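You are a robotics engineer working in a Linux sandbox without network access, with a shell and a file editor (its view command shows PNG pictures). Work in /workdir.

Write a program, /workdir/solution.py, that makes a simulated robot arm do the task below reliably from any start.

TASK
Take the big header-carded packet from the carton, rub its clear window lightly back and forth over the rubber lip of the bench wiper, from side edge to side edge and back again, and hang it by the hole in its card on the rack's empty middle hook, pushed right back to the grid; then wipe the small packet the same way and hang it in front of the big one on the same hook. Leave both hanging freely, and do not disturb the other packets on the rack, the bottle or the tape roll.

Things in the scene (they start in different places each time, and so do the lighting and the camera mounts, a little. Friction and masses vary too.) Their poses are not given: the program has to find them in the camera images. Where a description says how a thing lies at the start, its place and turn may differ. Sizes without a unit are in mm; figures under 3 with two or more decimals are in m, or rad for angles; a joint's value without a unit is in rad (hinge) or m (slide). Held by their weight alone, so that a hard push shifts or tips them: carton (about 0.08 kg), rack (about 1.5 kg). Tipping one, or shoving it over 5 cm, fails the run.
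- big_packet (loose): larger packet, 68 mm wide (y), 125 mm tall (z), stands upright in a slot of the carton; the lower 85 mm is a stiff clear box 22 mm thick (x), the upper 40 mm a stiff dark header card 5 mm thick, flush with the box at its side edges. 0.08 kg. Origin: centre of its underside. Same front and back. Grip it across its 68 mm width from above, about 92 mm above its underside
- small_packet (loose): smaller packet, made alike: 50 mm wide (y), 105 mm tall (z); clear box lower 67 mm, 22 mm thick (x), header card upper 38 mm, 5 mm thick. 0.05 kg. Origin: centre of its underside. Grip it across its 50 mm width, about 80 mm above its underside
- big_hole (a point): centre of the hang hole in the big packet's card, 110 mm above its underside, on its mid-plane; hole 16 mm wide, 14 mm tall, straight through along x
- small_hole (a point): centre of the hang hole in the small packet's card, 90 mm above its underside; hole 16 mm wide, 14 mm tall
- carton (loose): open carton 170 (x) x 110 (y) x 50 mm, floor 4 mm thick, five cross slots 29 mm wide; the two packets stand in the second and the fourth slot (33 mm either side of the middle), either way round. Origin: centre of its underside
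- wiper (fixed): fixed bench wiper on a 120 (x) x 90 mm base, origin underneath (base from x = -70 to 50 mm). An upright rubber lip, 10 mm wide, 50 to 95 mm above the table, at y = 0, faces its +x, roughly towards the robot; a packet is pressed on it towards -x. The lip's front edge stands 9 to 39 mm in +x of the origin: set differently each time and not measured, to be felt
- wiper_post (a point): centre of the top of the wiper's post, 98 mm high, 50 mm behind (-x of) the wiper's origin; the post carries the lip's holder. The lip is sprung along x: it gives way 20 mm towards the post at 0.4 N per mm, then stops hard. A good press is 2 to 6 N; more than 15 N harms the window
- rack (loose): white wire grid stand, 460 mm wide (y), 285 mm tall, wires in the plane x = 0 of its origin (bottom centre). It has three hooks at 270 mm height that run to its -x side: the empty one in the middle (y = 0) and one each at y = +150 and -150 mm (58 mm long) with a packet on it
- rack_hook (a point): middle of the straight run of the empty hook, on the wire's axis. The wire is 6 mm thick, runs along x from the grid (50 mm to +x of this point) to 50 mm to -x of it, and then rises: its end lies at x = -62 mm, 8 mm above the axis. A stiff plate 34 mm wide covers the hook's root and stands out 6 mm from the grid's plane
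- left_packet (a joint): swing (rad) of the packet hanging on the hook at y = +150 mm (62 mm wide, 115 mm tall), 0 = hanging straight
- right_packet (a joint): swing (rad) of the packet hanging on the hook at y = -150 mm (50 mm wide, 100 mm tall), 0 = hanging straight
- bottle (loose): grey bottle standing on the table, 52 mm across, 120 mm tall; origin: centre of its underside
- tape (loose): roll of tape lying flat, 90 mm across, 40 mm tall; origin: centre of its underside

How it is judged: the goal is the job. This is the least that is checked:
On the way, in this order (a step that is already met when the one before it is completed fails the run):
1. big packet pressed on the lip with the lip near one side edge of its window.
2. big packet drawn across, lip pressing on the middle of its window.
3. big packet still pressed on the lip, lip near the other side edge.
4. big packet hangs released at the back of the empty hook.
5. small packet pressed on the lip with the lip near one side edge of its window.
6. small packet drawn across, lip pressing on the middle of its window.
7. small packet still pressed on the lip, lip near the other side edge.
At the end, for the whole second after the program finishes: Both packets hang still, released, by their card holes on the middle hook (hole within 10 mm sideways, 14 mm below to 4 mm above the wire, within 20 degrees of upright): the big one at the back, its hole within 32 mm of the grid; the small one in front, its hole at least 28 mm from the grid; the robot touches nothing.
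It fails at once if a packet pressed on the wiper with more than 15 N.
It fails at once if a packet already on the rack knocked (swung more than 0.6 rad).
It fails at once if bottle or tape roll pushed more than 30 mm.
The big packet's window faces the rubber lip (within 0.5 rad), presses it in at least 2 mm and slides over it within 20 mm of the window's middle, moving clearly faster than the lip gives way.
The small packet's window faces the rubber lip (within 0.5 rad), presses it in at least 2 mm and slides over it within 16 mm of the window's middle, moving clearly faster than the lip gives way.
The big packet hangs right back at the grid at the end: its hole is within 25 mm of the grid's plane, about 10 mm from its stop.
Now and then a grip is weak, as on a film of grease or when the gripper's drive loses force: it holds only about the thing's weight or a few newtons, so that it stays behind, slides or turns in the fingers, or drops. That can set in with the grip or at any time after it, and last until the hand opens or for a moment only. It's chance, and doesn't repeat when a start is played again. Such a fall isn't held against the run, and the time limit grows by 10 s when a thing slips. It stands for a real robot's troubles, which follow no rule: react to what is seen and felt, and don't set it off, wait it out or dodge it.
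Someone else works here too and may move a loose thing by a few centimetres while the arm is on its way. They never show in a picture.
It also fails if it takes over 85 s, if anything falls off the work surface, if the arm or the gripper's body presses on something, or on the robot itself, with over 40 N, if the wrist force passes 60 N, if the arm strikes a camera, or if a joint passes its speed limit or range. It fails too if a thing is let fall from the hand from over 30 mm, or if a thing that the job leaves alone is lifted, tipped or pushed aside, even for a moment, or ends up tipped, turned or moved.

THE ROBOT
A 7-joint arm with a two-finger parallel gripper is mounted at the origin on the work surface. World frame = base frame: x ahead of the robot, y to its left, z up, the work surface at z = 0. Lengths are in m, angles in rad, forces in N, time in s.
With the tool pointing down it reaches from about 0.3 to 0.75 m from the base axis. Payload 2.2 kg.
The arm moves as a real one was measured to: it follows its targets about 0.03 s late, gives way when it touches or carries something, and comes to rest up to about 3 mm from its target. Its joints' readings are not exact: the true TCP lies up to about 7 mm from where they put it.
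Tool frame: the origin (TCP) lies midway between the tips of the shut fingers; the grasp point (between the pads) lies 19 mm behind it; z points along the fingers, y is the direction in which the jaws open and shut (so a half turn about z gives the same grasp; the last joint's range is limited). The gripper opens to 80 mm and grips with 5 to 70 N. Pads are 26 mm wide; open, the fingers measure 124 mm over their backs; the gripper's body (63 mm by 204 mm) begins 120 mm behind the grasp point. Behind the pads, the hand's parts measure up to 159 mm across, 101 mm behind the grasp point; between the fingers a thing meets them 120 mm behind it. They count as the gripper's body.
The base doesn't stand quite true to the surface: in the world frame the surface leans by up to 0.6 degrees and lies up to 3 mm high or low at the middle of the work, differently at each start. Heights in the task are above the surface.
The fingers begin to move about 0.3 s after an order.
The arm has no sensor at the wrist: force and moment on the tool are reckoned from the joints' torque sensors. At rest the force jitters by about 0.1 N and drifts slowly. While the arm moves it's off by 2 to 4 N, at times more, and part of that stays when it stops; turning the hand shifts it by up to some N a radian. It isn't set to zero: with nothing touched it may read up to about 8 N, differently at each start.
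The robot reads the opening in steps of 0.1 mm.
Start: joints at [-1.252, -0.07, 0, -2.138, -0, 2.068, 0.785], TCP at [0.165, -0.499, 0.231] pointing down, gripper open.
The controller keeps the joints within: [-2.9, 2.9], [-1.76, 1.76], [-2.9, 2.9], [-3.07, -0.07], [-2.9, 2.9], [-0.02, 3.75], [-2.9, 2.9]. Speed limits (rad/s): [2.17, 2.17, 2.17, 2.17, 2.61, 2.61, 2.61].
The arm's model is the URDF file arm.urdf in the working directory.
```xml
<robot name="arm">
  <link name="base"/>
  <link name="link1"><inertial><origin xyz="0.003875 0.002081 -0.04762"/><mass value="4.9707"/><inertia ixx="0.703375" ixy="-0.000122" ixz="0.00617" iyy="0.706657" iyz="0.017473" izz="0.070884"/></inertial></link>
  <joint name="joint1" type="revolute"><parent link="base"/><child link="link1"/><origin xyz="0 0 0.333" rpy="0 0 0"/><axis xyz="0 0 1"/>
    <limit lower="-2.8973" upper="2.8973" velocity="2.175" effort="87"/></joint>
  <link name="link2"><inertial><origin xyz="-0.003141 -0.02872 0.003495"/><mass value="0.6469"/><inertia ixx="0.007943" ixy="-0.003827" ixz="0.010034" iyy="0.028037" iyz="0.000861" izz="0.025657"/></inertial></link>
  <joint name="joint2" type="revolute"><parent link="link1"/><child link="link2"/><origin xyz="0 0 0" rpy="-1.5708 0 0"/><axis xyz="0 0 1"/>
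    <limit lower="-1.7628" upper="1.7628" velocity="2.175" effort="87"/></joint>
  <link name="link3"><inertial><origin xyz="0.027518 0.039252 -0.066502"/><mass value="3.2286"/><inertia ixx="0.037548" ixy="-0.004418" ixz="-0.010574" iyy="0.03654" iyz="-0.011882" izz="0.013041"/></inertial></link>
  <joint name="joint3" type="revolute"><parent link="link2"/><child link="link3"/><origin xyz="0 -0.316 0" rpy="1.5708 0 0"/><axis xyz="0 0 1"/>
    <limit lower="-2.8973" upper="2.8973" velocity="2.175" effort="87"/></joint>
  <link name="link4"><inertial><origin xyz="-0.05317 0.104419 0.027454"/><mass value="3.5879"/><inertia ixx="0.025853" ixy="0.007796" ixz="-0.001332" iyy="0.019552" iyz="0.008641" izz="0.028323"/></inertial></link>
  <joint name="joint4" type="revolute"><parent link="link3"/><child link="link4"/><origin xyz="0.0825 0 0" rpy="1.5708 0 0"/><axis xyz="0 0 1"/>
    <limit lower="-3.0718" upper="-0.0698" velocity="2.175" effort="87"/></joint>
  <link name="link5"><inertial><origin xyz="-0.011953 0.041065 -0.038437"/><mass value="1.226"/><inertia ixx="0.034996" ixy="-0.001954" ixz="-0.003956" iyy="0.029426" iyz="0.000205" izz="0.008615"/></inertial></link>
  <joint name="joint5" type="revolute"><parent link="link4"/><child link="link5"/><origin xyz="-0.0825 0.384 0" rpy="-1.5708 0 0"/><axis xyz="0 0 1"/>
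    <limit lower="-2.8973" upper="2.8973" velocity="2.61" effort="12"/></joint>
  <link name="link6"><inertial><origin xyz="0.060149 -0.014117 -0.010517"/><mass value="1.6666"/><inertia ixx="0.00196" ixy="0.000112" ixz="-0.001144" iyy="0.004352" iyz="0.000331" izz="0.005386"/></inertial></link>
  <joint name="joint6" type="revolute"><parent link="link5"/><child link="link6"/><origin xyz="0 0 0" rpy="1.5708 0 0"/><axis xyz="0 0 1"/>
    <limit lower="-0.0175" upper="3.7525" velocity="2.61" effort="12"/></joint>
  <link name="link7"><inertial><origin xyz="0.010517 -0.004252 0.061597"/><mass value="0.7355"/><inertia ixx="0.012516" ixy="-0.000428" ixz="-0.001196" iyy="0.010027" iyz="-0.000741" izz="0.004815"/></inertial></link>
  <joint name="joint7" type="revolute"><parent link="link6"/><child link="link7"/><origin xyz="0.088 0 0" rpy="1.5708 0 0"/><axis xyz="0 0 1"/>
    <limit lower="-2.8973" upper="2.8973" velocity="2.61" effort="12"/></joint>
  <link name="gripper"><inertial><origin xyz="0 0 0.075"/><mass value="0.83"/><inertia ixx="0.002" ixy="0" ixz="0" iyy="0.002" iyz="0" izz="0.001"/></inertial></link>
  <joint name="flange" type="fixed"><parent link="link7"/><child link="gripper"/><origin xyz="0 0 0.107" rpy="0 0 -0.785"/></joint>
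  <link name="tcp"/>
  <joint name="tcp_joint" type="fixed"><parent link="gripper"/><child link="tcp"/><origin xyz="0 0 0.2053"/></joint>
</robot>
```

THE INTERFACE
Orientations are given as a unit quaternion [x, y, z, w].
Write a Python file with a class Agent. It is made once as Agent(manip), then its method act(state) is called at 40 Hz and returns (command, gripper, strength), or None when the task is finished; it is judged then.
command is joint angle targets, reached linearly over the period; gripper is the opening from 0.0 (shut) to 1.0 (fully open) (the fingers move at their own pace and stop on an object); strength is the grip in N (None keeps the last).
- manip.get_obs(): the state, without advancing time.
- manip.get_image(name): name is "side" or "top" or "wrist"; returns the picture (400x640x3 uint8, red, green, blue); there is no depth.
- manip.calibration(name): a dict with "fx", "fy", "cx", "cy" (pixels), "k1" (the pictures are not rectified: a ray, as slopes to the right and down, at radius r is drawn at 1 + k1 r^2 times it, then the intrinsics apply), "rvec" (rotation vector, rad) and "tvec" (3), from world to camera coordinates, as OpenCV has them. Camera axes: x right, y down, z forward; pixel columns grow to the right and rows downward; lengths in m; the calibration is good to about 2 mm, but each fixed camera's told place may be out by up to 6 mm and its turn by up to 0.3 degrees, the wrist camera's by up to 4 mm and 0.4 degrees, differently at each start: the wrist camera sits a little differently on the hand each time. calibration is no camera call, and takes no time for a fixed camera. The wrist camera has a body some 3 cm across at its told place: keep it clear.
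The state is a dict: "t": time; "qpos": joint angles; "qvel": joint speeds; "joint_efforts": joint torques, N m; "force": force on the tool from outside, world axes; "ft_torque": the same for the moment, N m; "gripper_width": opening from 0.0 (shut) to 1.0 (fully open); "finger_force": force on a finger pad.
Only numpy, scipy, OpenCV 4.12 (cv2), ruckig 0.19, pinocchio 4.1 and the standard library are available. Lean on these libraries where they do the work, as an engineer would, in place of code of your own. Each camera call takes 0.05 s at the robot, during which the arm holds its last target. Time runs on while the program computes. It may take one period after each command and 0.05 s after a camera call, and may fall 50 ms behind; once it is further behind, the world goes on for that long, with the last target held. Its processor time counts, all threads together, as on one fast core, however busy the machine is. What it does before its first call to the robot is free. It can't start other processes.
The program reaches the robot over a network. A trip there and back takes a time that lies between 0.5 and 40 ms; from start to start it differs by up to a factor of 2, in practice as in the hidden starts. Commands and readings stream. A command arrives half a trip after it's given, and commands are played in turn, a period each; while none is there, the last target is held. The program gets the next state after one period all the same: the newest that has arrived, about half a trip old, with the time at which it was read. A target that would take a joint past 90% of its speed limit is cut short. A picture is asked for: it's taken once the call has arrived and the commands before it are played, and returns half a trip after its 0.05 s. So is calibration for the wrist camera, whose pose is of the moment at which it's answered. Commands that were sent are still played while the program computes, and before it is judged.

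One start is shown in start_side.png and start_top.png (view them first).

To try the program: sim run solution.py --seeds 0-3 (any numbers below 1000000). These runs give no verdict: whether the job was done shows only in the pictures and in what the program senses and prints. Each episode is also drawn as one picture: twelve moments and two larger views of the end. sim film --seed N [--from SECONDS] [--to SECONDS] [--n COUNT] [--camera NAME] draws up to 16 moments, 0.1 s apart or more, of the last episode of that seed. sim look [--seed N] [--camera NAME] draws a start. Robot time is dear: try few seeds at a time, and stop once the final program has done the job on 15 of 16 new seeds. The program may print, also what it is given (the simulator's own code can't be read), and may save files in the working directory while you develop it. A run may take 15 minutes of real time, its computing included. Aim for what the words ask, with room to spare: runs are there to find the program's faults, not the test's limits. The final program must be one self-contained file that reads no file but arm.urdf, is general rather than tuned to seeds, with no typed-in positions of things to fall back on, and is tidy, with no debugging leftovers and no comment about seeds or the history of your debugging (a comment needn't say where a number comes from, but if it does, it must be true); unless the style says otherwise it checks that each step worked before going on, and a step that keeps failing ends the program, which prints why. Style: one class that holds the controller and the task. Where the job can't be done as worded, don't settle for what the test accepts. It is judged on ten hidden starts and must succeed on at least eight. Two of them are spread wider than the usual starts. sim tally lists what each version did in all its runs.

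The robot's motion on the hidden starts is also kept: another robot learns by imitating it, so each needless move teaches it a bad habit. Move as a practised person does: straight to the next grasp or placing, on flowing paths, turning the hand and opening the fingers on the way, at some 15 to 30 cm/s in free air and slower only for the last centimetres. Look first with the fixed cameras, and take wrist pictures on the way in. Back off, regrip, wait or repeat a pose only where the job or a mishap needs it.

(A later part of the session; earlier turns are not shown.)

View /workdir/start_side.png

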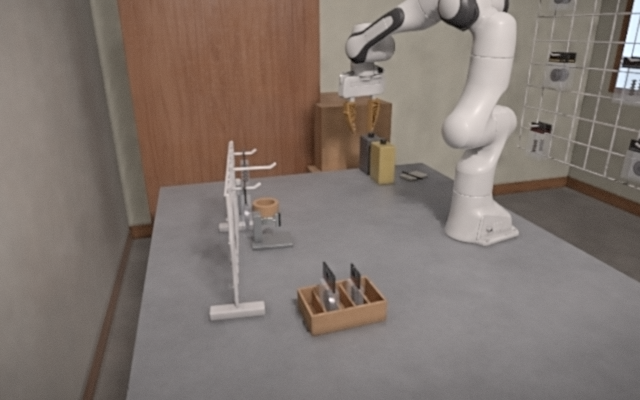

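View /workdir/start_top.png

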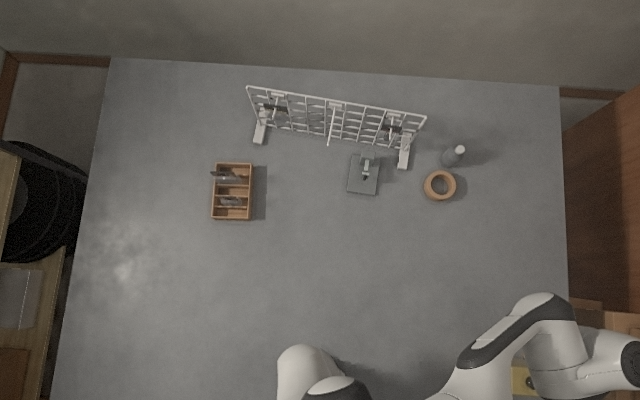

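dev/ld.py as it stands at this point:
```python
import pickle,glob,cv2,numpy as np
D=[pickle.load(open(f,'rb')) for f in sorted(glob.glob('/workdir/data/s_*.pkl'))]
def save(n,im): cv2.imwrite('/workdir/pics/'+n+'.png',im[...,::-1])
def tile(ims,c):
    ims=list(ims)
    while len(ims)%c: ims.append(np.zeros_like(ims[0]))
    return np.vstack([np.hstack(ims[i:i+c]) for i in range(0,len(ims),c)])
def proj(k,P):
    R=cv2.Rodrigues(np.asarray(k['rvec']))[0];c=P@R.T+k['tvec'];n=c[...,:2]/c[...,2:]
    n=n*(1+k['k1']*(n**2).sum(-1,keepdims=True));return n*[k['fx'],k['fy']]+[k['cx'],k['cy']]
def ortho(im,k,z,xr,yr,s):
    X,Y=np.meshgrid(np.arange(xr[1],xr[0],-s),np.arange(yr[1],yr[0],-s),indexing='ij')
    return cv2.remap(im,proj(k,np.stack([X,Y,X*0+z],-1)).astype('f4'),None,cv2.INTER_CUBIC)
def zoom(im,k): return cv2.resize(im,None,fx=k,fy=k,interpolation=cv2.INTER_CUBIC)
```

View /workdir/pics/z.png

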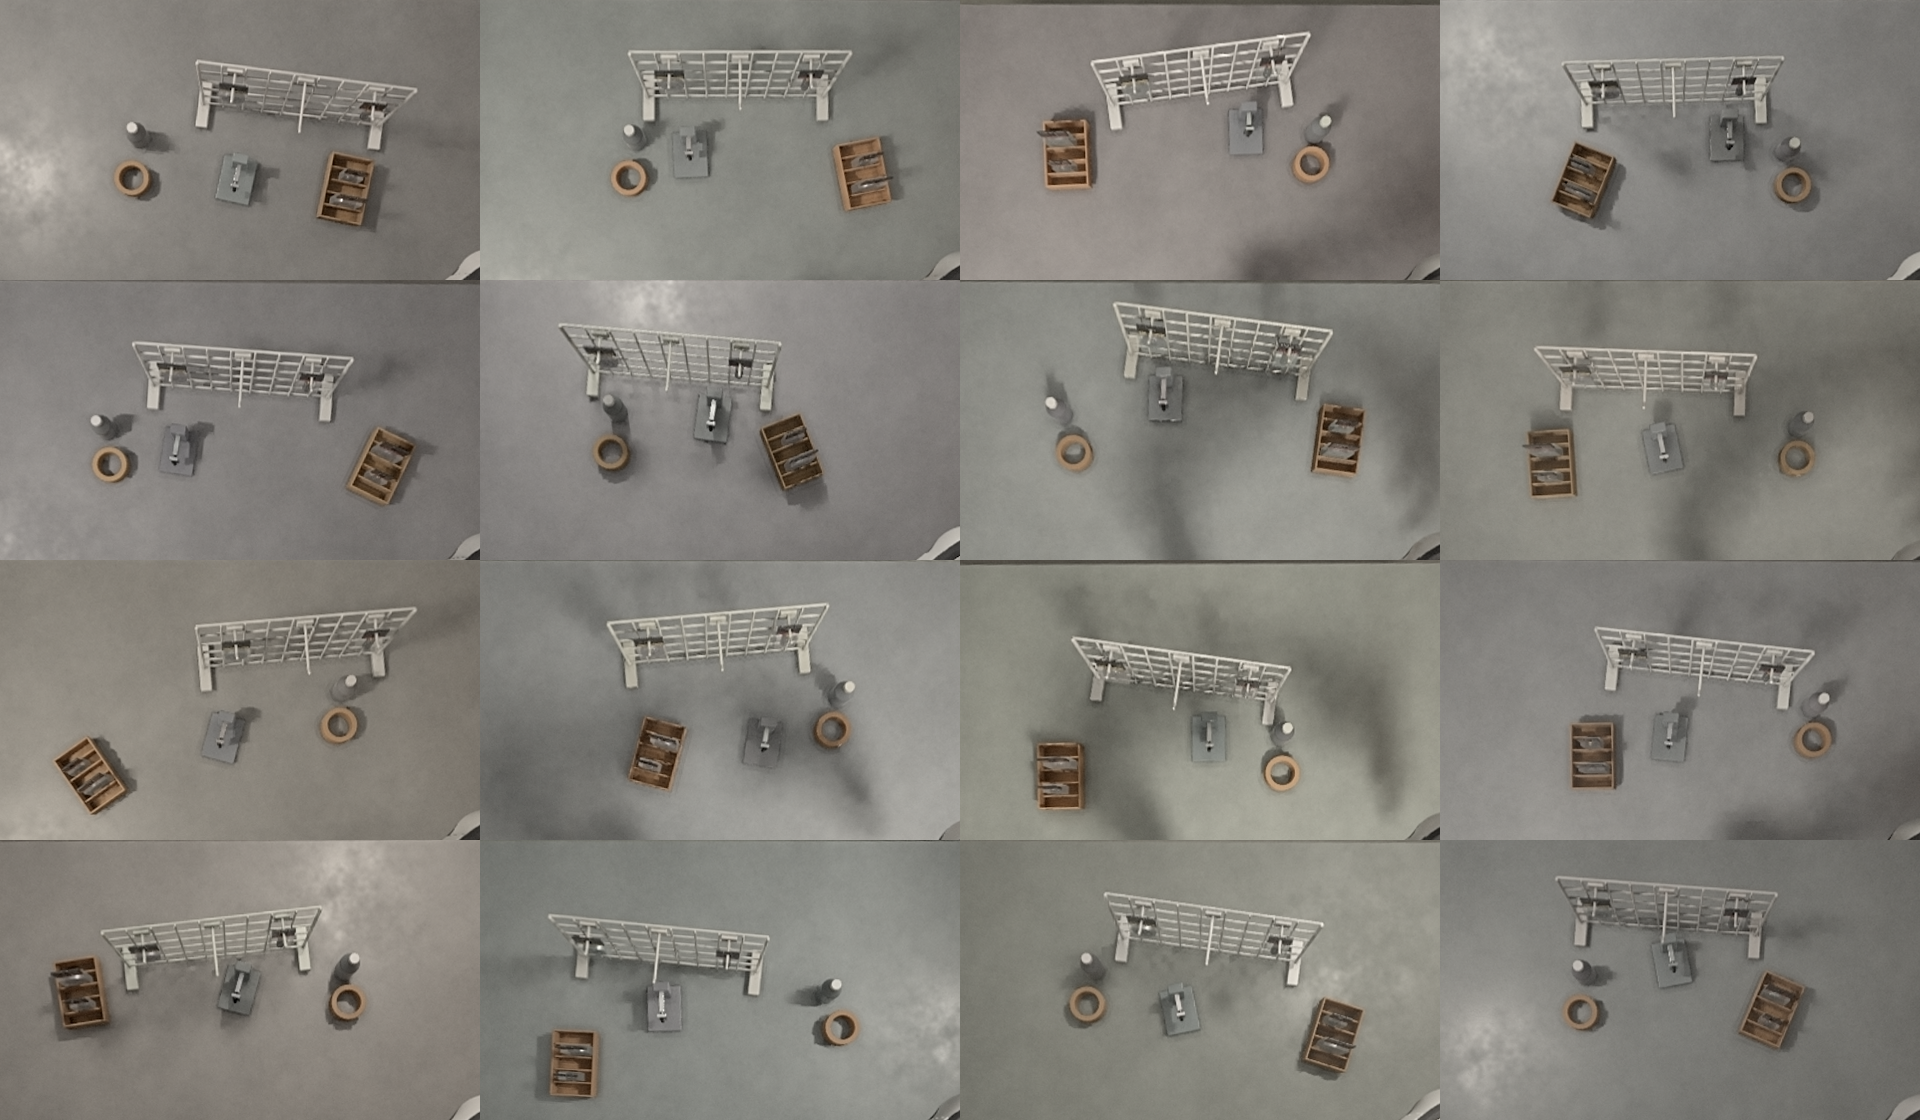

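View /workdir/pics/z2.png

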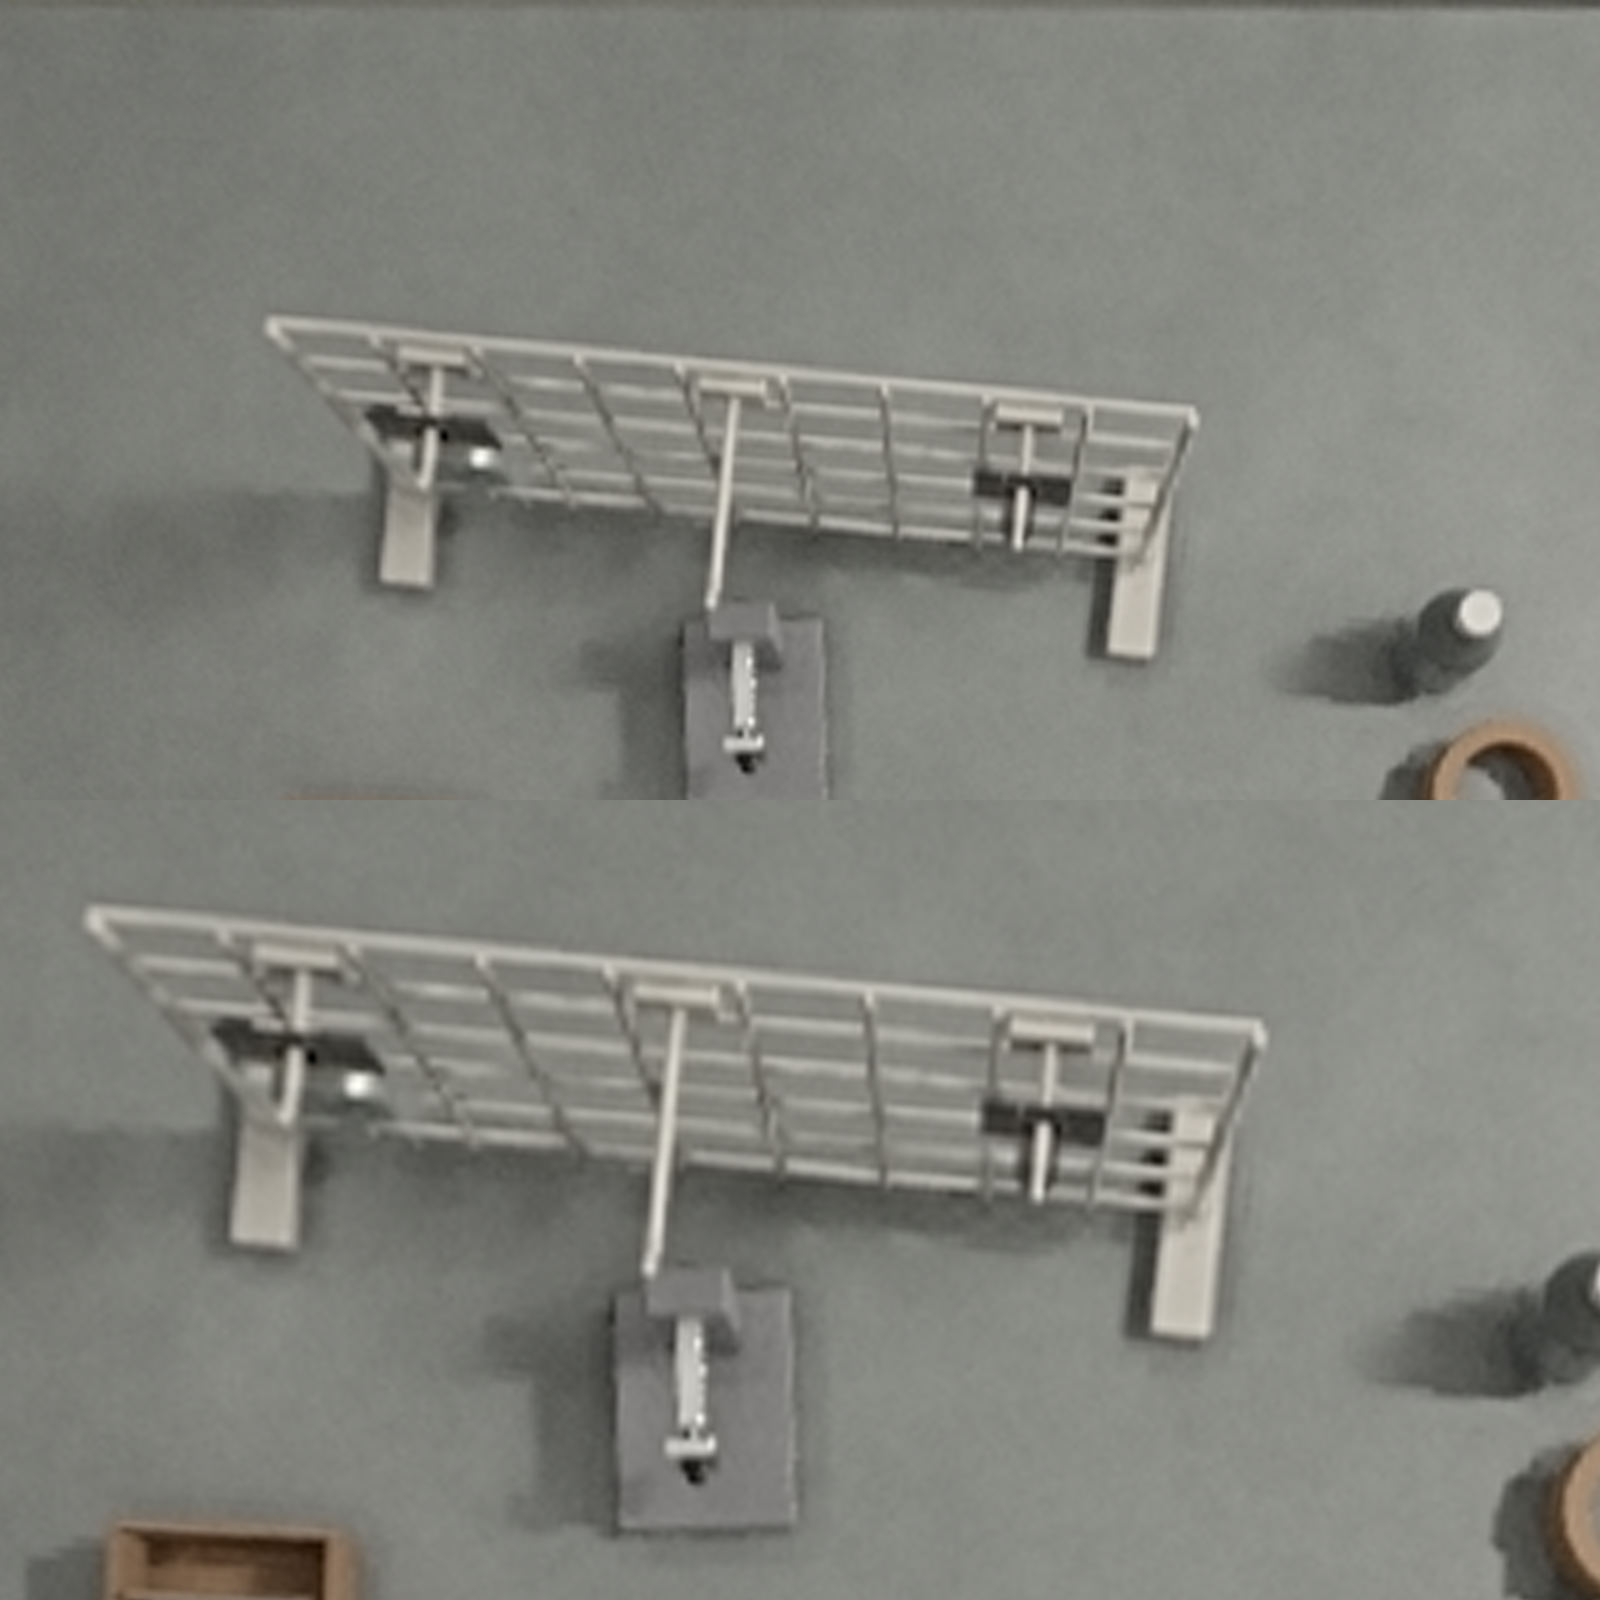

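```bash
cd /workdir; cat > dev/survey.py <<'E'
import numpy as np, cv2, pickle, pinocchio as pin
from scipy.spatial.transform import Rotation as Ro
def rot(yaw,lean): return Ro.from_euler('ZYX',[yaw,-lean,np.pi]).as_matrix()
class Agent:
    def __init__(s,m):
        s.m=m; s.md=pin.buildModelFromUrdf('arm.urdf'); s.d=s.md.createData(); s.f=s.md.getFrameId('tcp'); s.g=s.run(); s.log=[]; s.pics=[]; s.w=1.
    def act(s,st):
        s.st=st; q=next(s.g,None)
        if q is None:
            pickle.dump((s.log,s.pics),open('data/survey.pkl','wb')); return None
        s.log.append((st,q.copy())); return q,s.w,40
    def ik(s,p):
        q=s.q.copy();R=rot(p[3],p[4])
        for i in range(4):
            J=pin.computeFrameJacobian(s.md,s.d,q,s.f,pin.LOCAL_WORLD_ALIGNED);pin.framesForwardKinematics(s.md,s.d,q);T=s.d.oMf[s.f]
            e=np.r_[p[:3]-T.translation,pin.log3(R@T.rotation.T)];Ji=np.linalg.pinv(J);n=np.zeros(7);n[2]=-.05*q[2]
            q+=Ji@e+n-Ji@J@n
        s.q=q;return q
    def go(s,p,T,look=True):
        p=np.array(p,float);n=int(T*40)
        for i in range(1,n+1):
            u=i/n;yield s.ik(s.p+(p-s.p)*(10*u**3-15*u**4+6*u**5))
        s.p=p
        if look:
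            for i in range(12): yield s.q
            s.pics.append(dict(im=s.m.get_image('wrist'),cal=s.m.calibration('wrist'),st=s.m.get_obs(),p=p))
    def run(s):
        s.q=s.st['qpos'].copy(); s.p=np.array([.1643,-.4978,.2302,-1.252,0]);L=.26
        yield from s.go([.4,0,.35,0,L],2,0)
        yield from s.go([.33,.365,.2,-.04,L],2)
        yield from s.go([.33,.365,.15,-.04,0],.8)
        yield from s.go([.28,.365,.17,-.04,.6],1)
        yield from s.go([.40,.147,.2,0,L],1.5)
        yield from s.go([.41,.147,.12,0,L],1)
        yield from s.go([.42,.07,.16,.6,L],1)
        yield from s.go([.46,.147,.24,-.095,L],1)
        yield from s.go([.475,.147,.24,-.095,L],.6)
        yield from s.go([.475,.147,.32,-.095,L],.8)
        yield from s.go([.475,.147,.26,-.095,.5],.8)
        yield from s.go([.45,.147,.32,-.095,.6],.8)
        yield from s.go([.44,.147,.24,-.095,.9],.8)
        yield from s.go([.45,.03,.30,.5,.6],1.2)
        yield from s.go([.47,.26,.30,-.6,.6],1.6)
        yield from s.go([.56,.14,.34,-.095,L],1.2)
E
sim run dev/survey.py --seeds 13; cd dev; python3 -c "
from ld import *
L,P=pickle.load(open('../data/survey.pkl','rb'))
save('z',tile([p['im'] for p in P[:6]],3));save('z2',tile([p['im'] for p in P[6:]],3))
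save('w',tile([zoom(d['wrist'][215:300,170:400],2) for d in D],4))
"
```

View /workdir/pics/z.png

View /workdir/pics/z2.png

View /workdir/pics/w.png

```text
seed 13: ran (24.9 s)
  peaks (forces smoothed over 0.04 s; joint_speed as a share of its limit): {'wrist_N': 3.09, 'joint_speed': 0.97}
seed 13 drawn, picture: /workdir/pics/film_17_13.png
1 run
```

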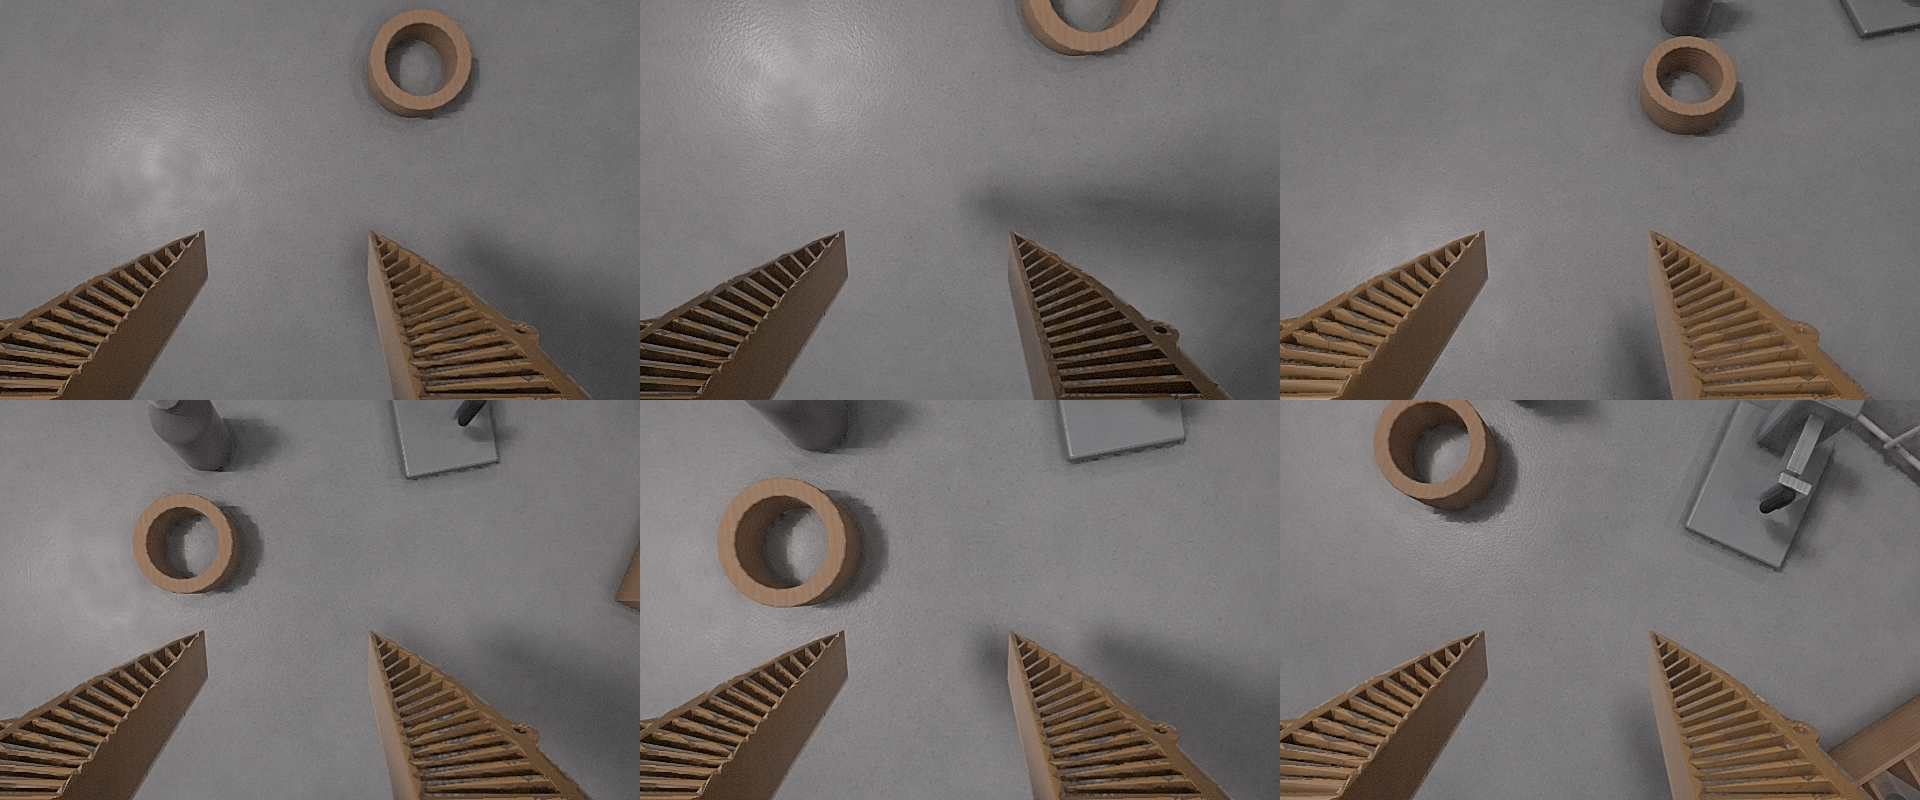

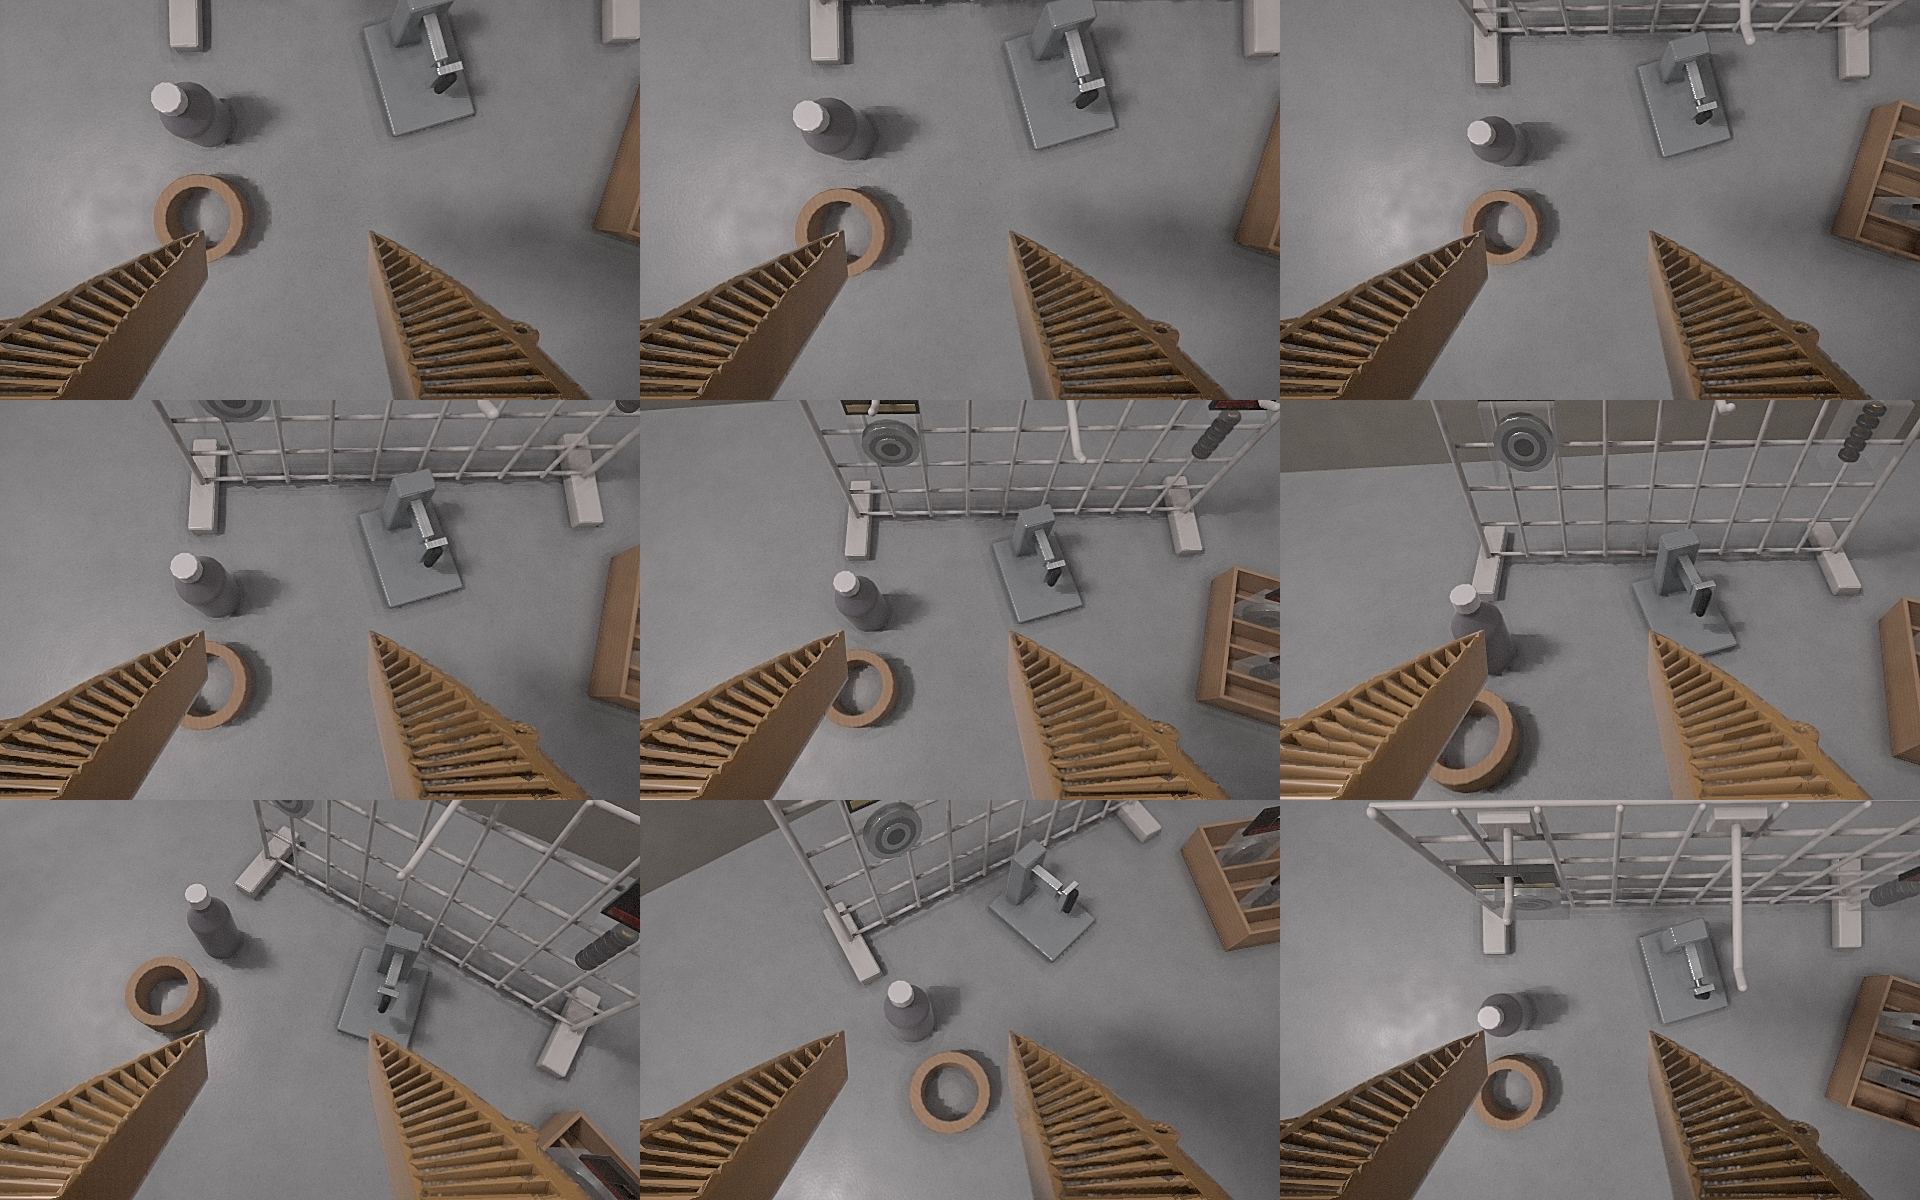

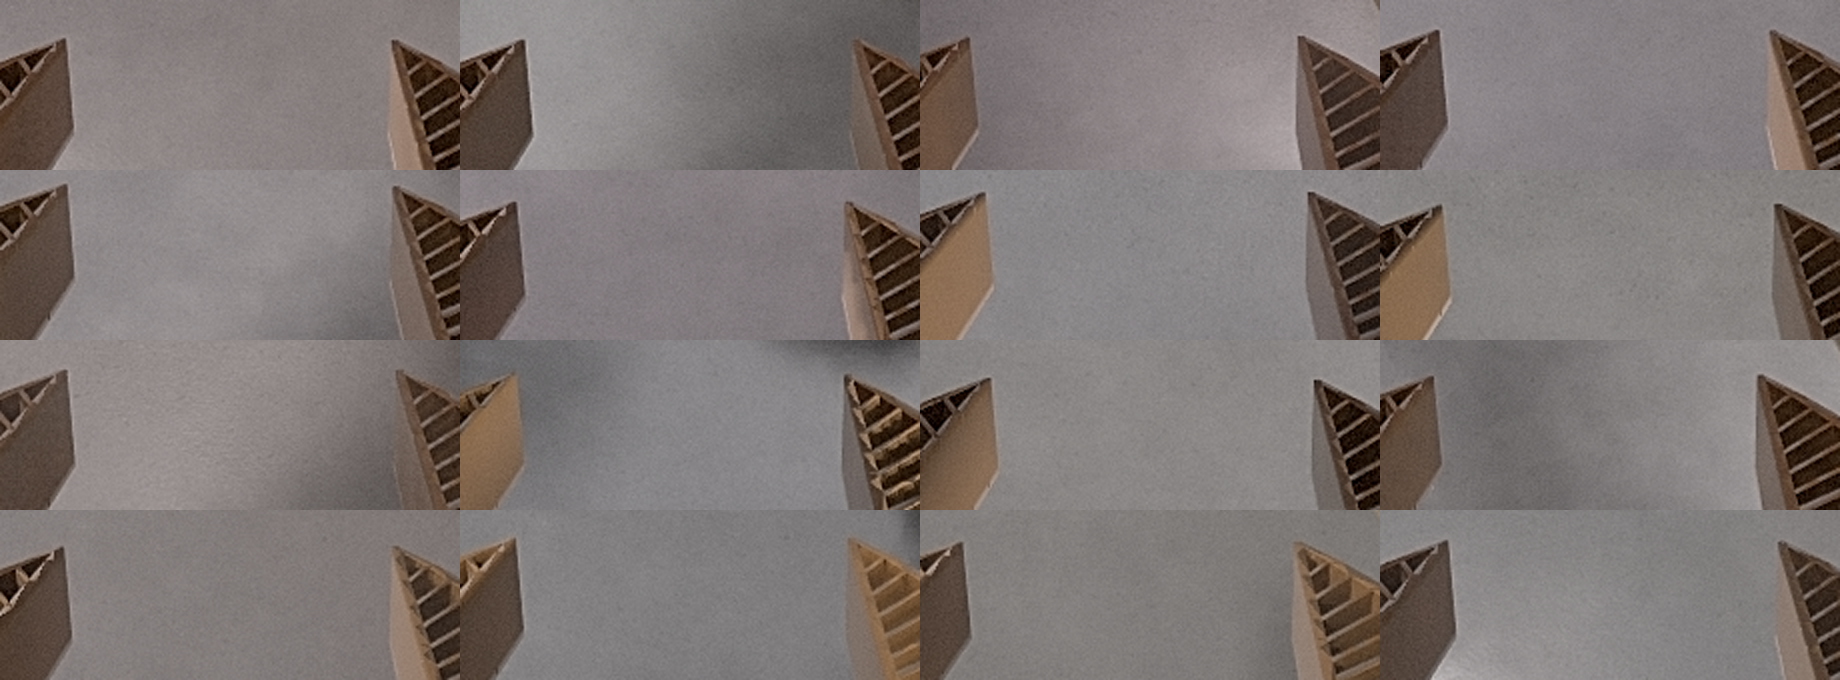

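```bash
cd /workdir/dev; python3 -c "import matplotlib" ; cat >> ld.py <<'E'
import pinocchio as pin
MD=pin.buildModelFromUrdf('/workdir/arm.urdf');DD=MD.createData()
def fk(q):
    pin.framesForwardKinematics(MD,DD,np.asarray(q));return DD.oMf[MD.getFrameId('tcp')].homogeneous.copy()
def plot(name,t,groups,W=1800,H=260):
    out=[]
    for lab,Y in groups:
        Y=np.asarray(Y).reshape(len(t),-1);im=np.full((H,W,3),255,'u1');lo,hi=np.nanmin(Y),np.nanmax(Y)+1e-9
        fx=lambda v:(v-t[0])/(t[-1]-t[0])*(W-60)+55; fy=lambda v:H-15-(v-lo)/(hi-lo)*(H-30)
        st=10**np.floor(np.log10((hi-lo)/2));st*=1 if (hi-lo)/st<9 else 2
        for v in np.arange(np.ceil(lo/st)*st,hi,st):
            cv2.line(im,(50,int(fy(v))),(W,int(fy(v))),(220,)*3);cv2.putText(im,'%.3g'%round(v,6),(0,int(fy(v))),0,.4,(0,0,0))
        for v in np.arange(np.ceil(t[0]),t[-1],1):
            cv2.line(im,(int(fx(v)),0),(int(fx(v)),H),(220,)*3);cv2.putText(im,'%d'%v,(int(fx(v)),H-2),0,.4,(0,0,0))
        for y,c in zip(Y.T,[(220,0,0),(0,160,0),(0,0,255),(0,0,0),(200,0,200),(0,180,180),(200,150,0)]):
            cv2.polylines(im,[np.c_[fx(t),fy(y)].astype('i4')],0,c,1,16)
        cv2.putText(im,lab,(60,14),0,.5,(0,0,0));out.append(im)
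    save(name,np.vstack(out))
E
python3 -c "
from ld import *
L,P=pickle.load(open('../data/survey.pkl','rb'))
t=np.array([s['t'] for s,q in L]);Q=np.array([s['qpos'] for s,q in L]);C=np.array([q for s,q in L])
x=np.array([fk(q)[:3,3] for q in Q]);c=np.array([fk(q)[:3,3] for q in C])
for k in range(6): print(k,np.abs(Q[k:]-C[:len(C)-k]).mean(0))
plot('z',t,[('x',x),('err mm',1e3*(x-np.r_[c[:3],c[:-3]])),('qerr mrad',1e3*(Q-np.r_[C[:3],C[:-3]])),('F',[s['force'] for s,q in L]),('qv',[s['qvel'] for s,q in L])])
print(np.unique(np.diff(t).round(3),return_counts=True))
for p in P:
  k=p['cal'];R=cv2.Rodrigues(k['rvec'])[0];print((np.linalg.inv(fk(p['st']['qpos']))@np.r_[-R.T@k['tvec'],1])[:3]*1e3)
"
```

View /workdir/pics/z.png

```text
0 [0.02583822 0.01774169 0.02400576 0.01718178 0.03527817 0.02017777
 0.05494314]
1 [0.0189256  0.01325046 0.01831945 0.01298165 0.02717909 0.01545998
 0.04020555]
2 [0.01198713 0.00887636 0.01281279 0.00887467 0.01907787 0.01081324
 0.02558635]
3 [0.00719815 0.00589654 0.00834845 0.00538637 0.01160406 0.0070712
 0.01699118]
4 [0.00915999 0.00659923 0.00826367 0.00559107 0.01197304 0.00773436
 0.02350519]
5 [0.01381117 0.00888413 0.01178918 0.00804293 0.0156372  0.01000207
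 0.03225883]
(array([0.025, 0.092]), array([889,  14]))
[  78.22089246   20.86895061 -184.72954498]
[  78.20615053   20.85282574 -184.77467797]
[  78.20032802   20.85343529 -184.76478533]
[  78.21603574   20.89781545 -184.71530853]
[  78.21297026   20.87528319 -184.73295105]
[  78.20088402   20.89856772 -184.73393207]
[  78.20325377   20.8638874  -184.70622167]
[  78.22838137   20.90077947 -184.74400904]
[  78.21097618   20.86417554 -184.69855777]
[  78.21095116   20.86595206 -184.72037261]
[  78.24297676   20.88030508 -184.77645785]
[  78.19733045   20.88089084 -184.72960815]
[  78.22641696   20.85461245 -184.73470072]
[  78.21732208   20.86014704 -184.76341965]
[  78.21107191   20.88308463 -184.7436532 ]
Traceback (most recent call last):
  File "<string>", line 1, in <module>
    import matplotlib
ModuleNotFoundError: No module named 'matplotlib'
```

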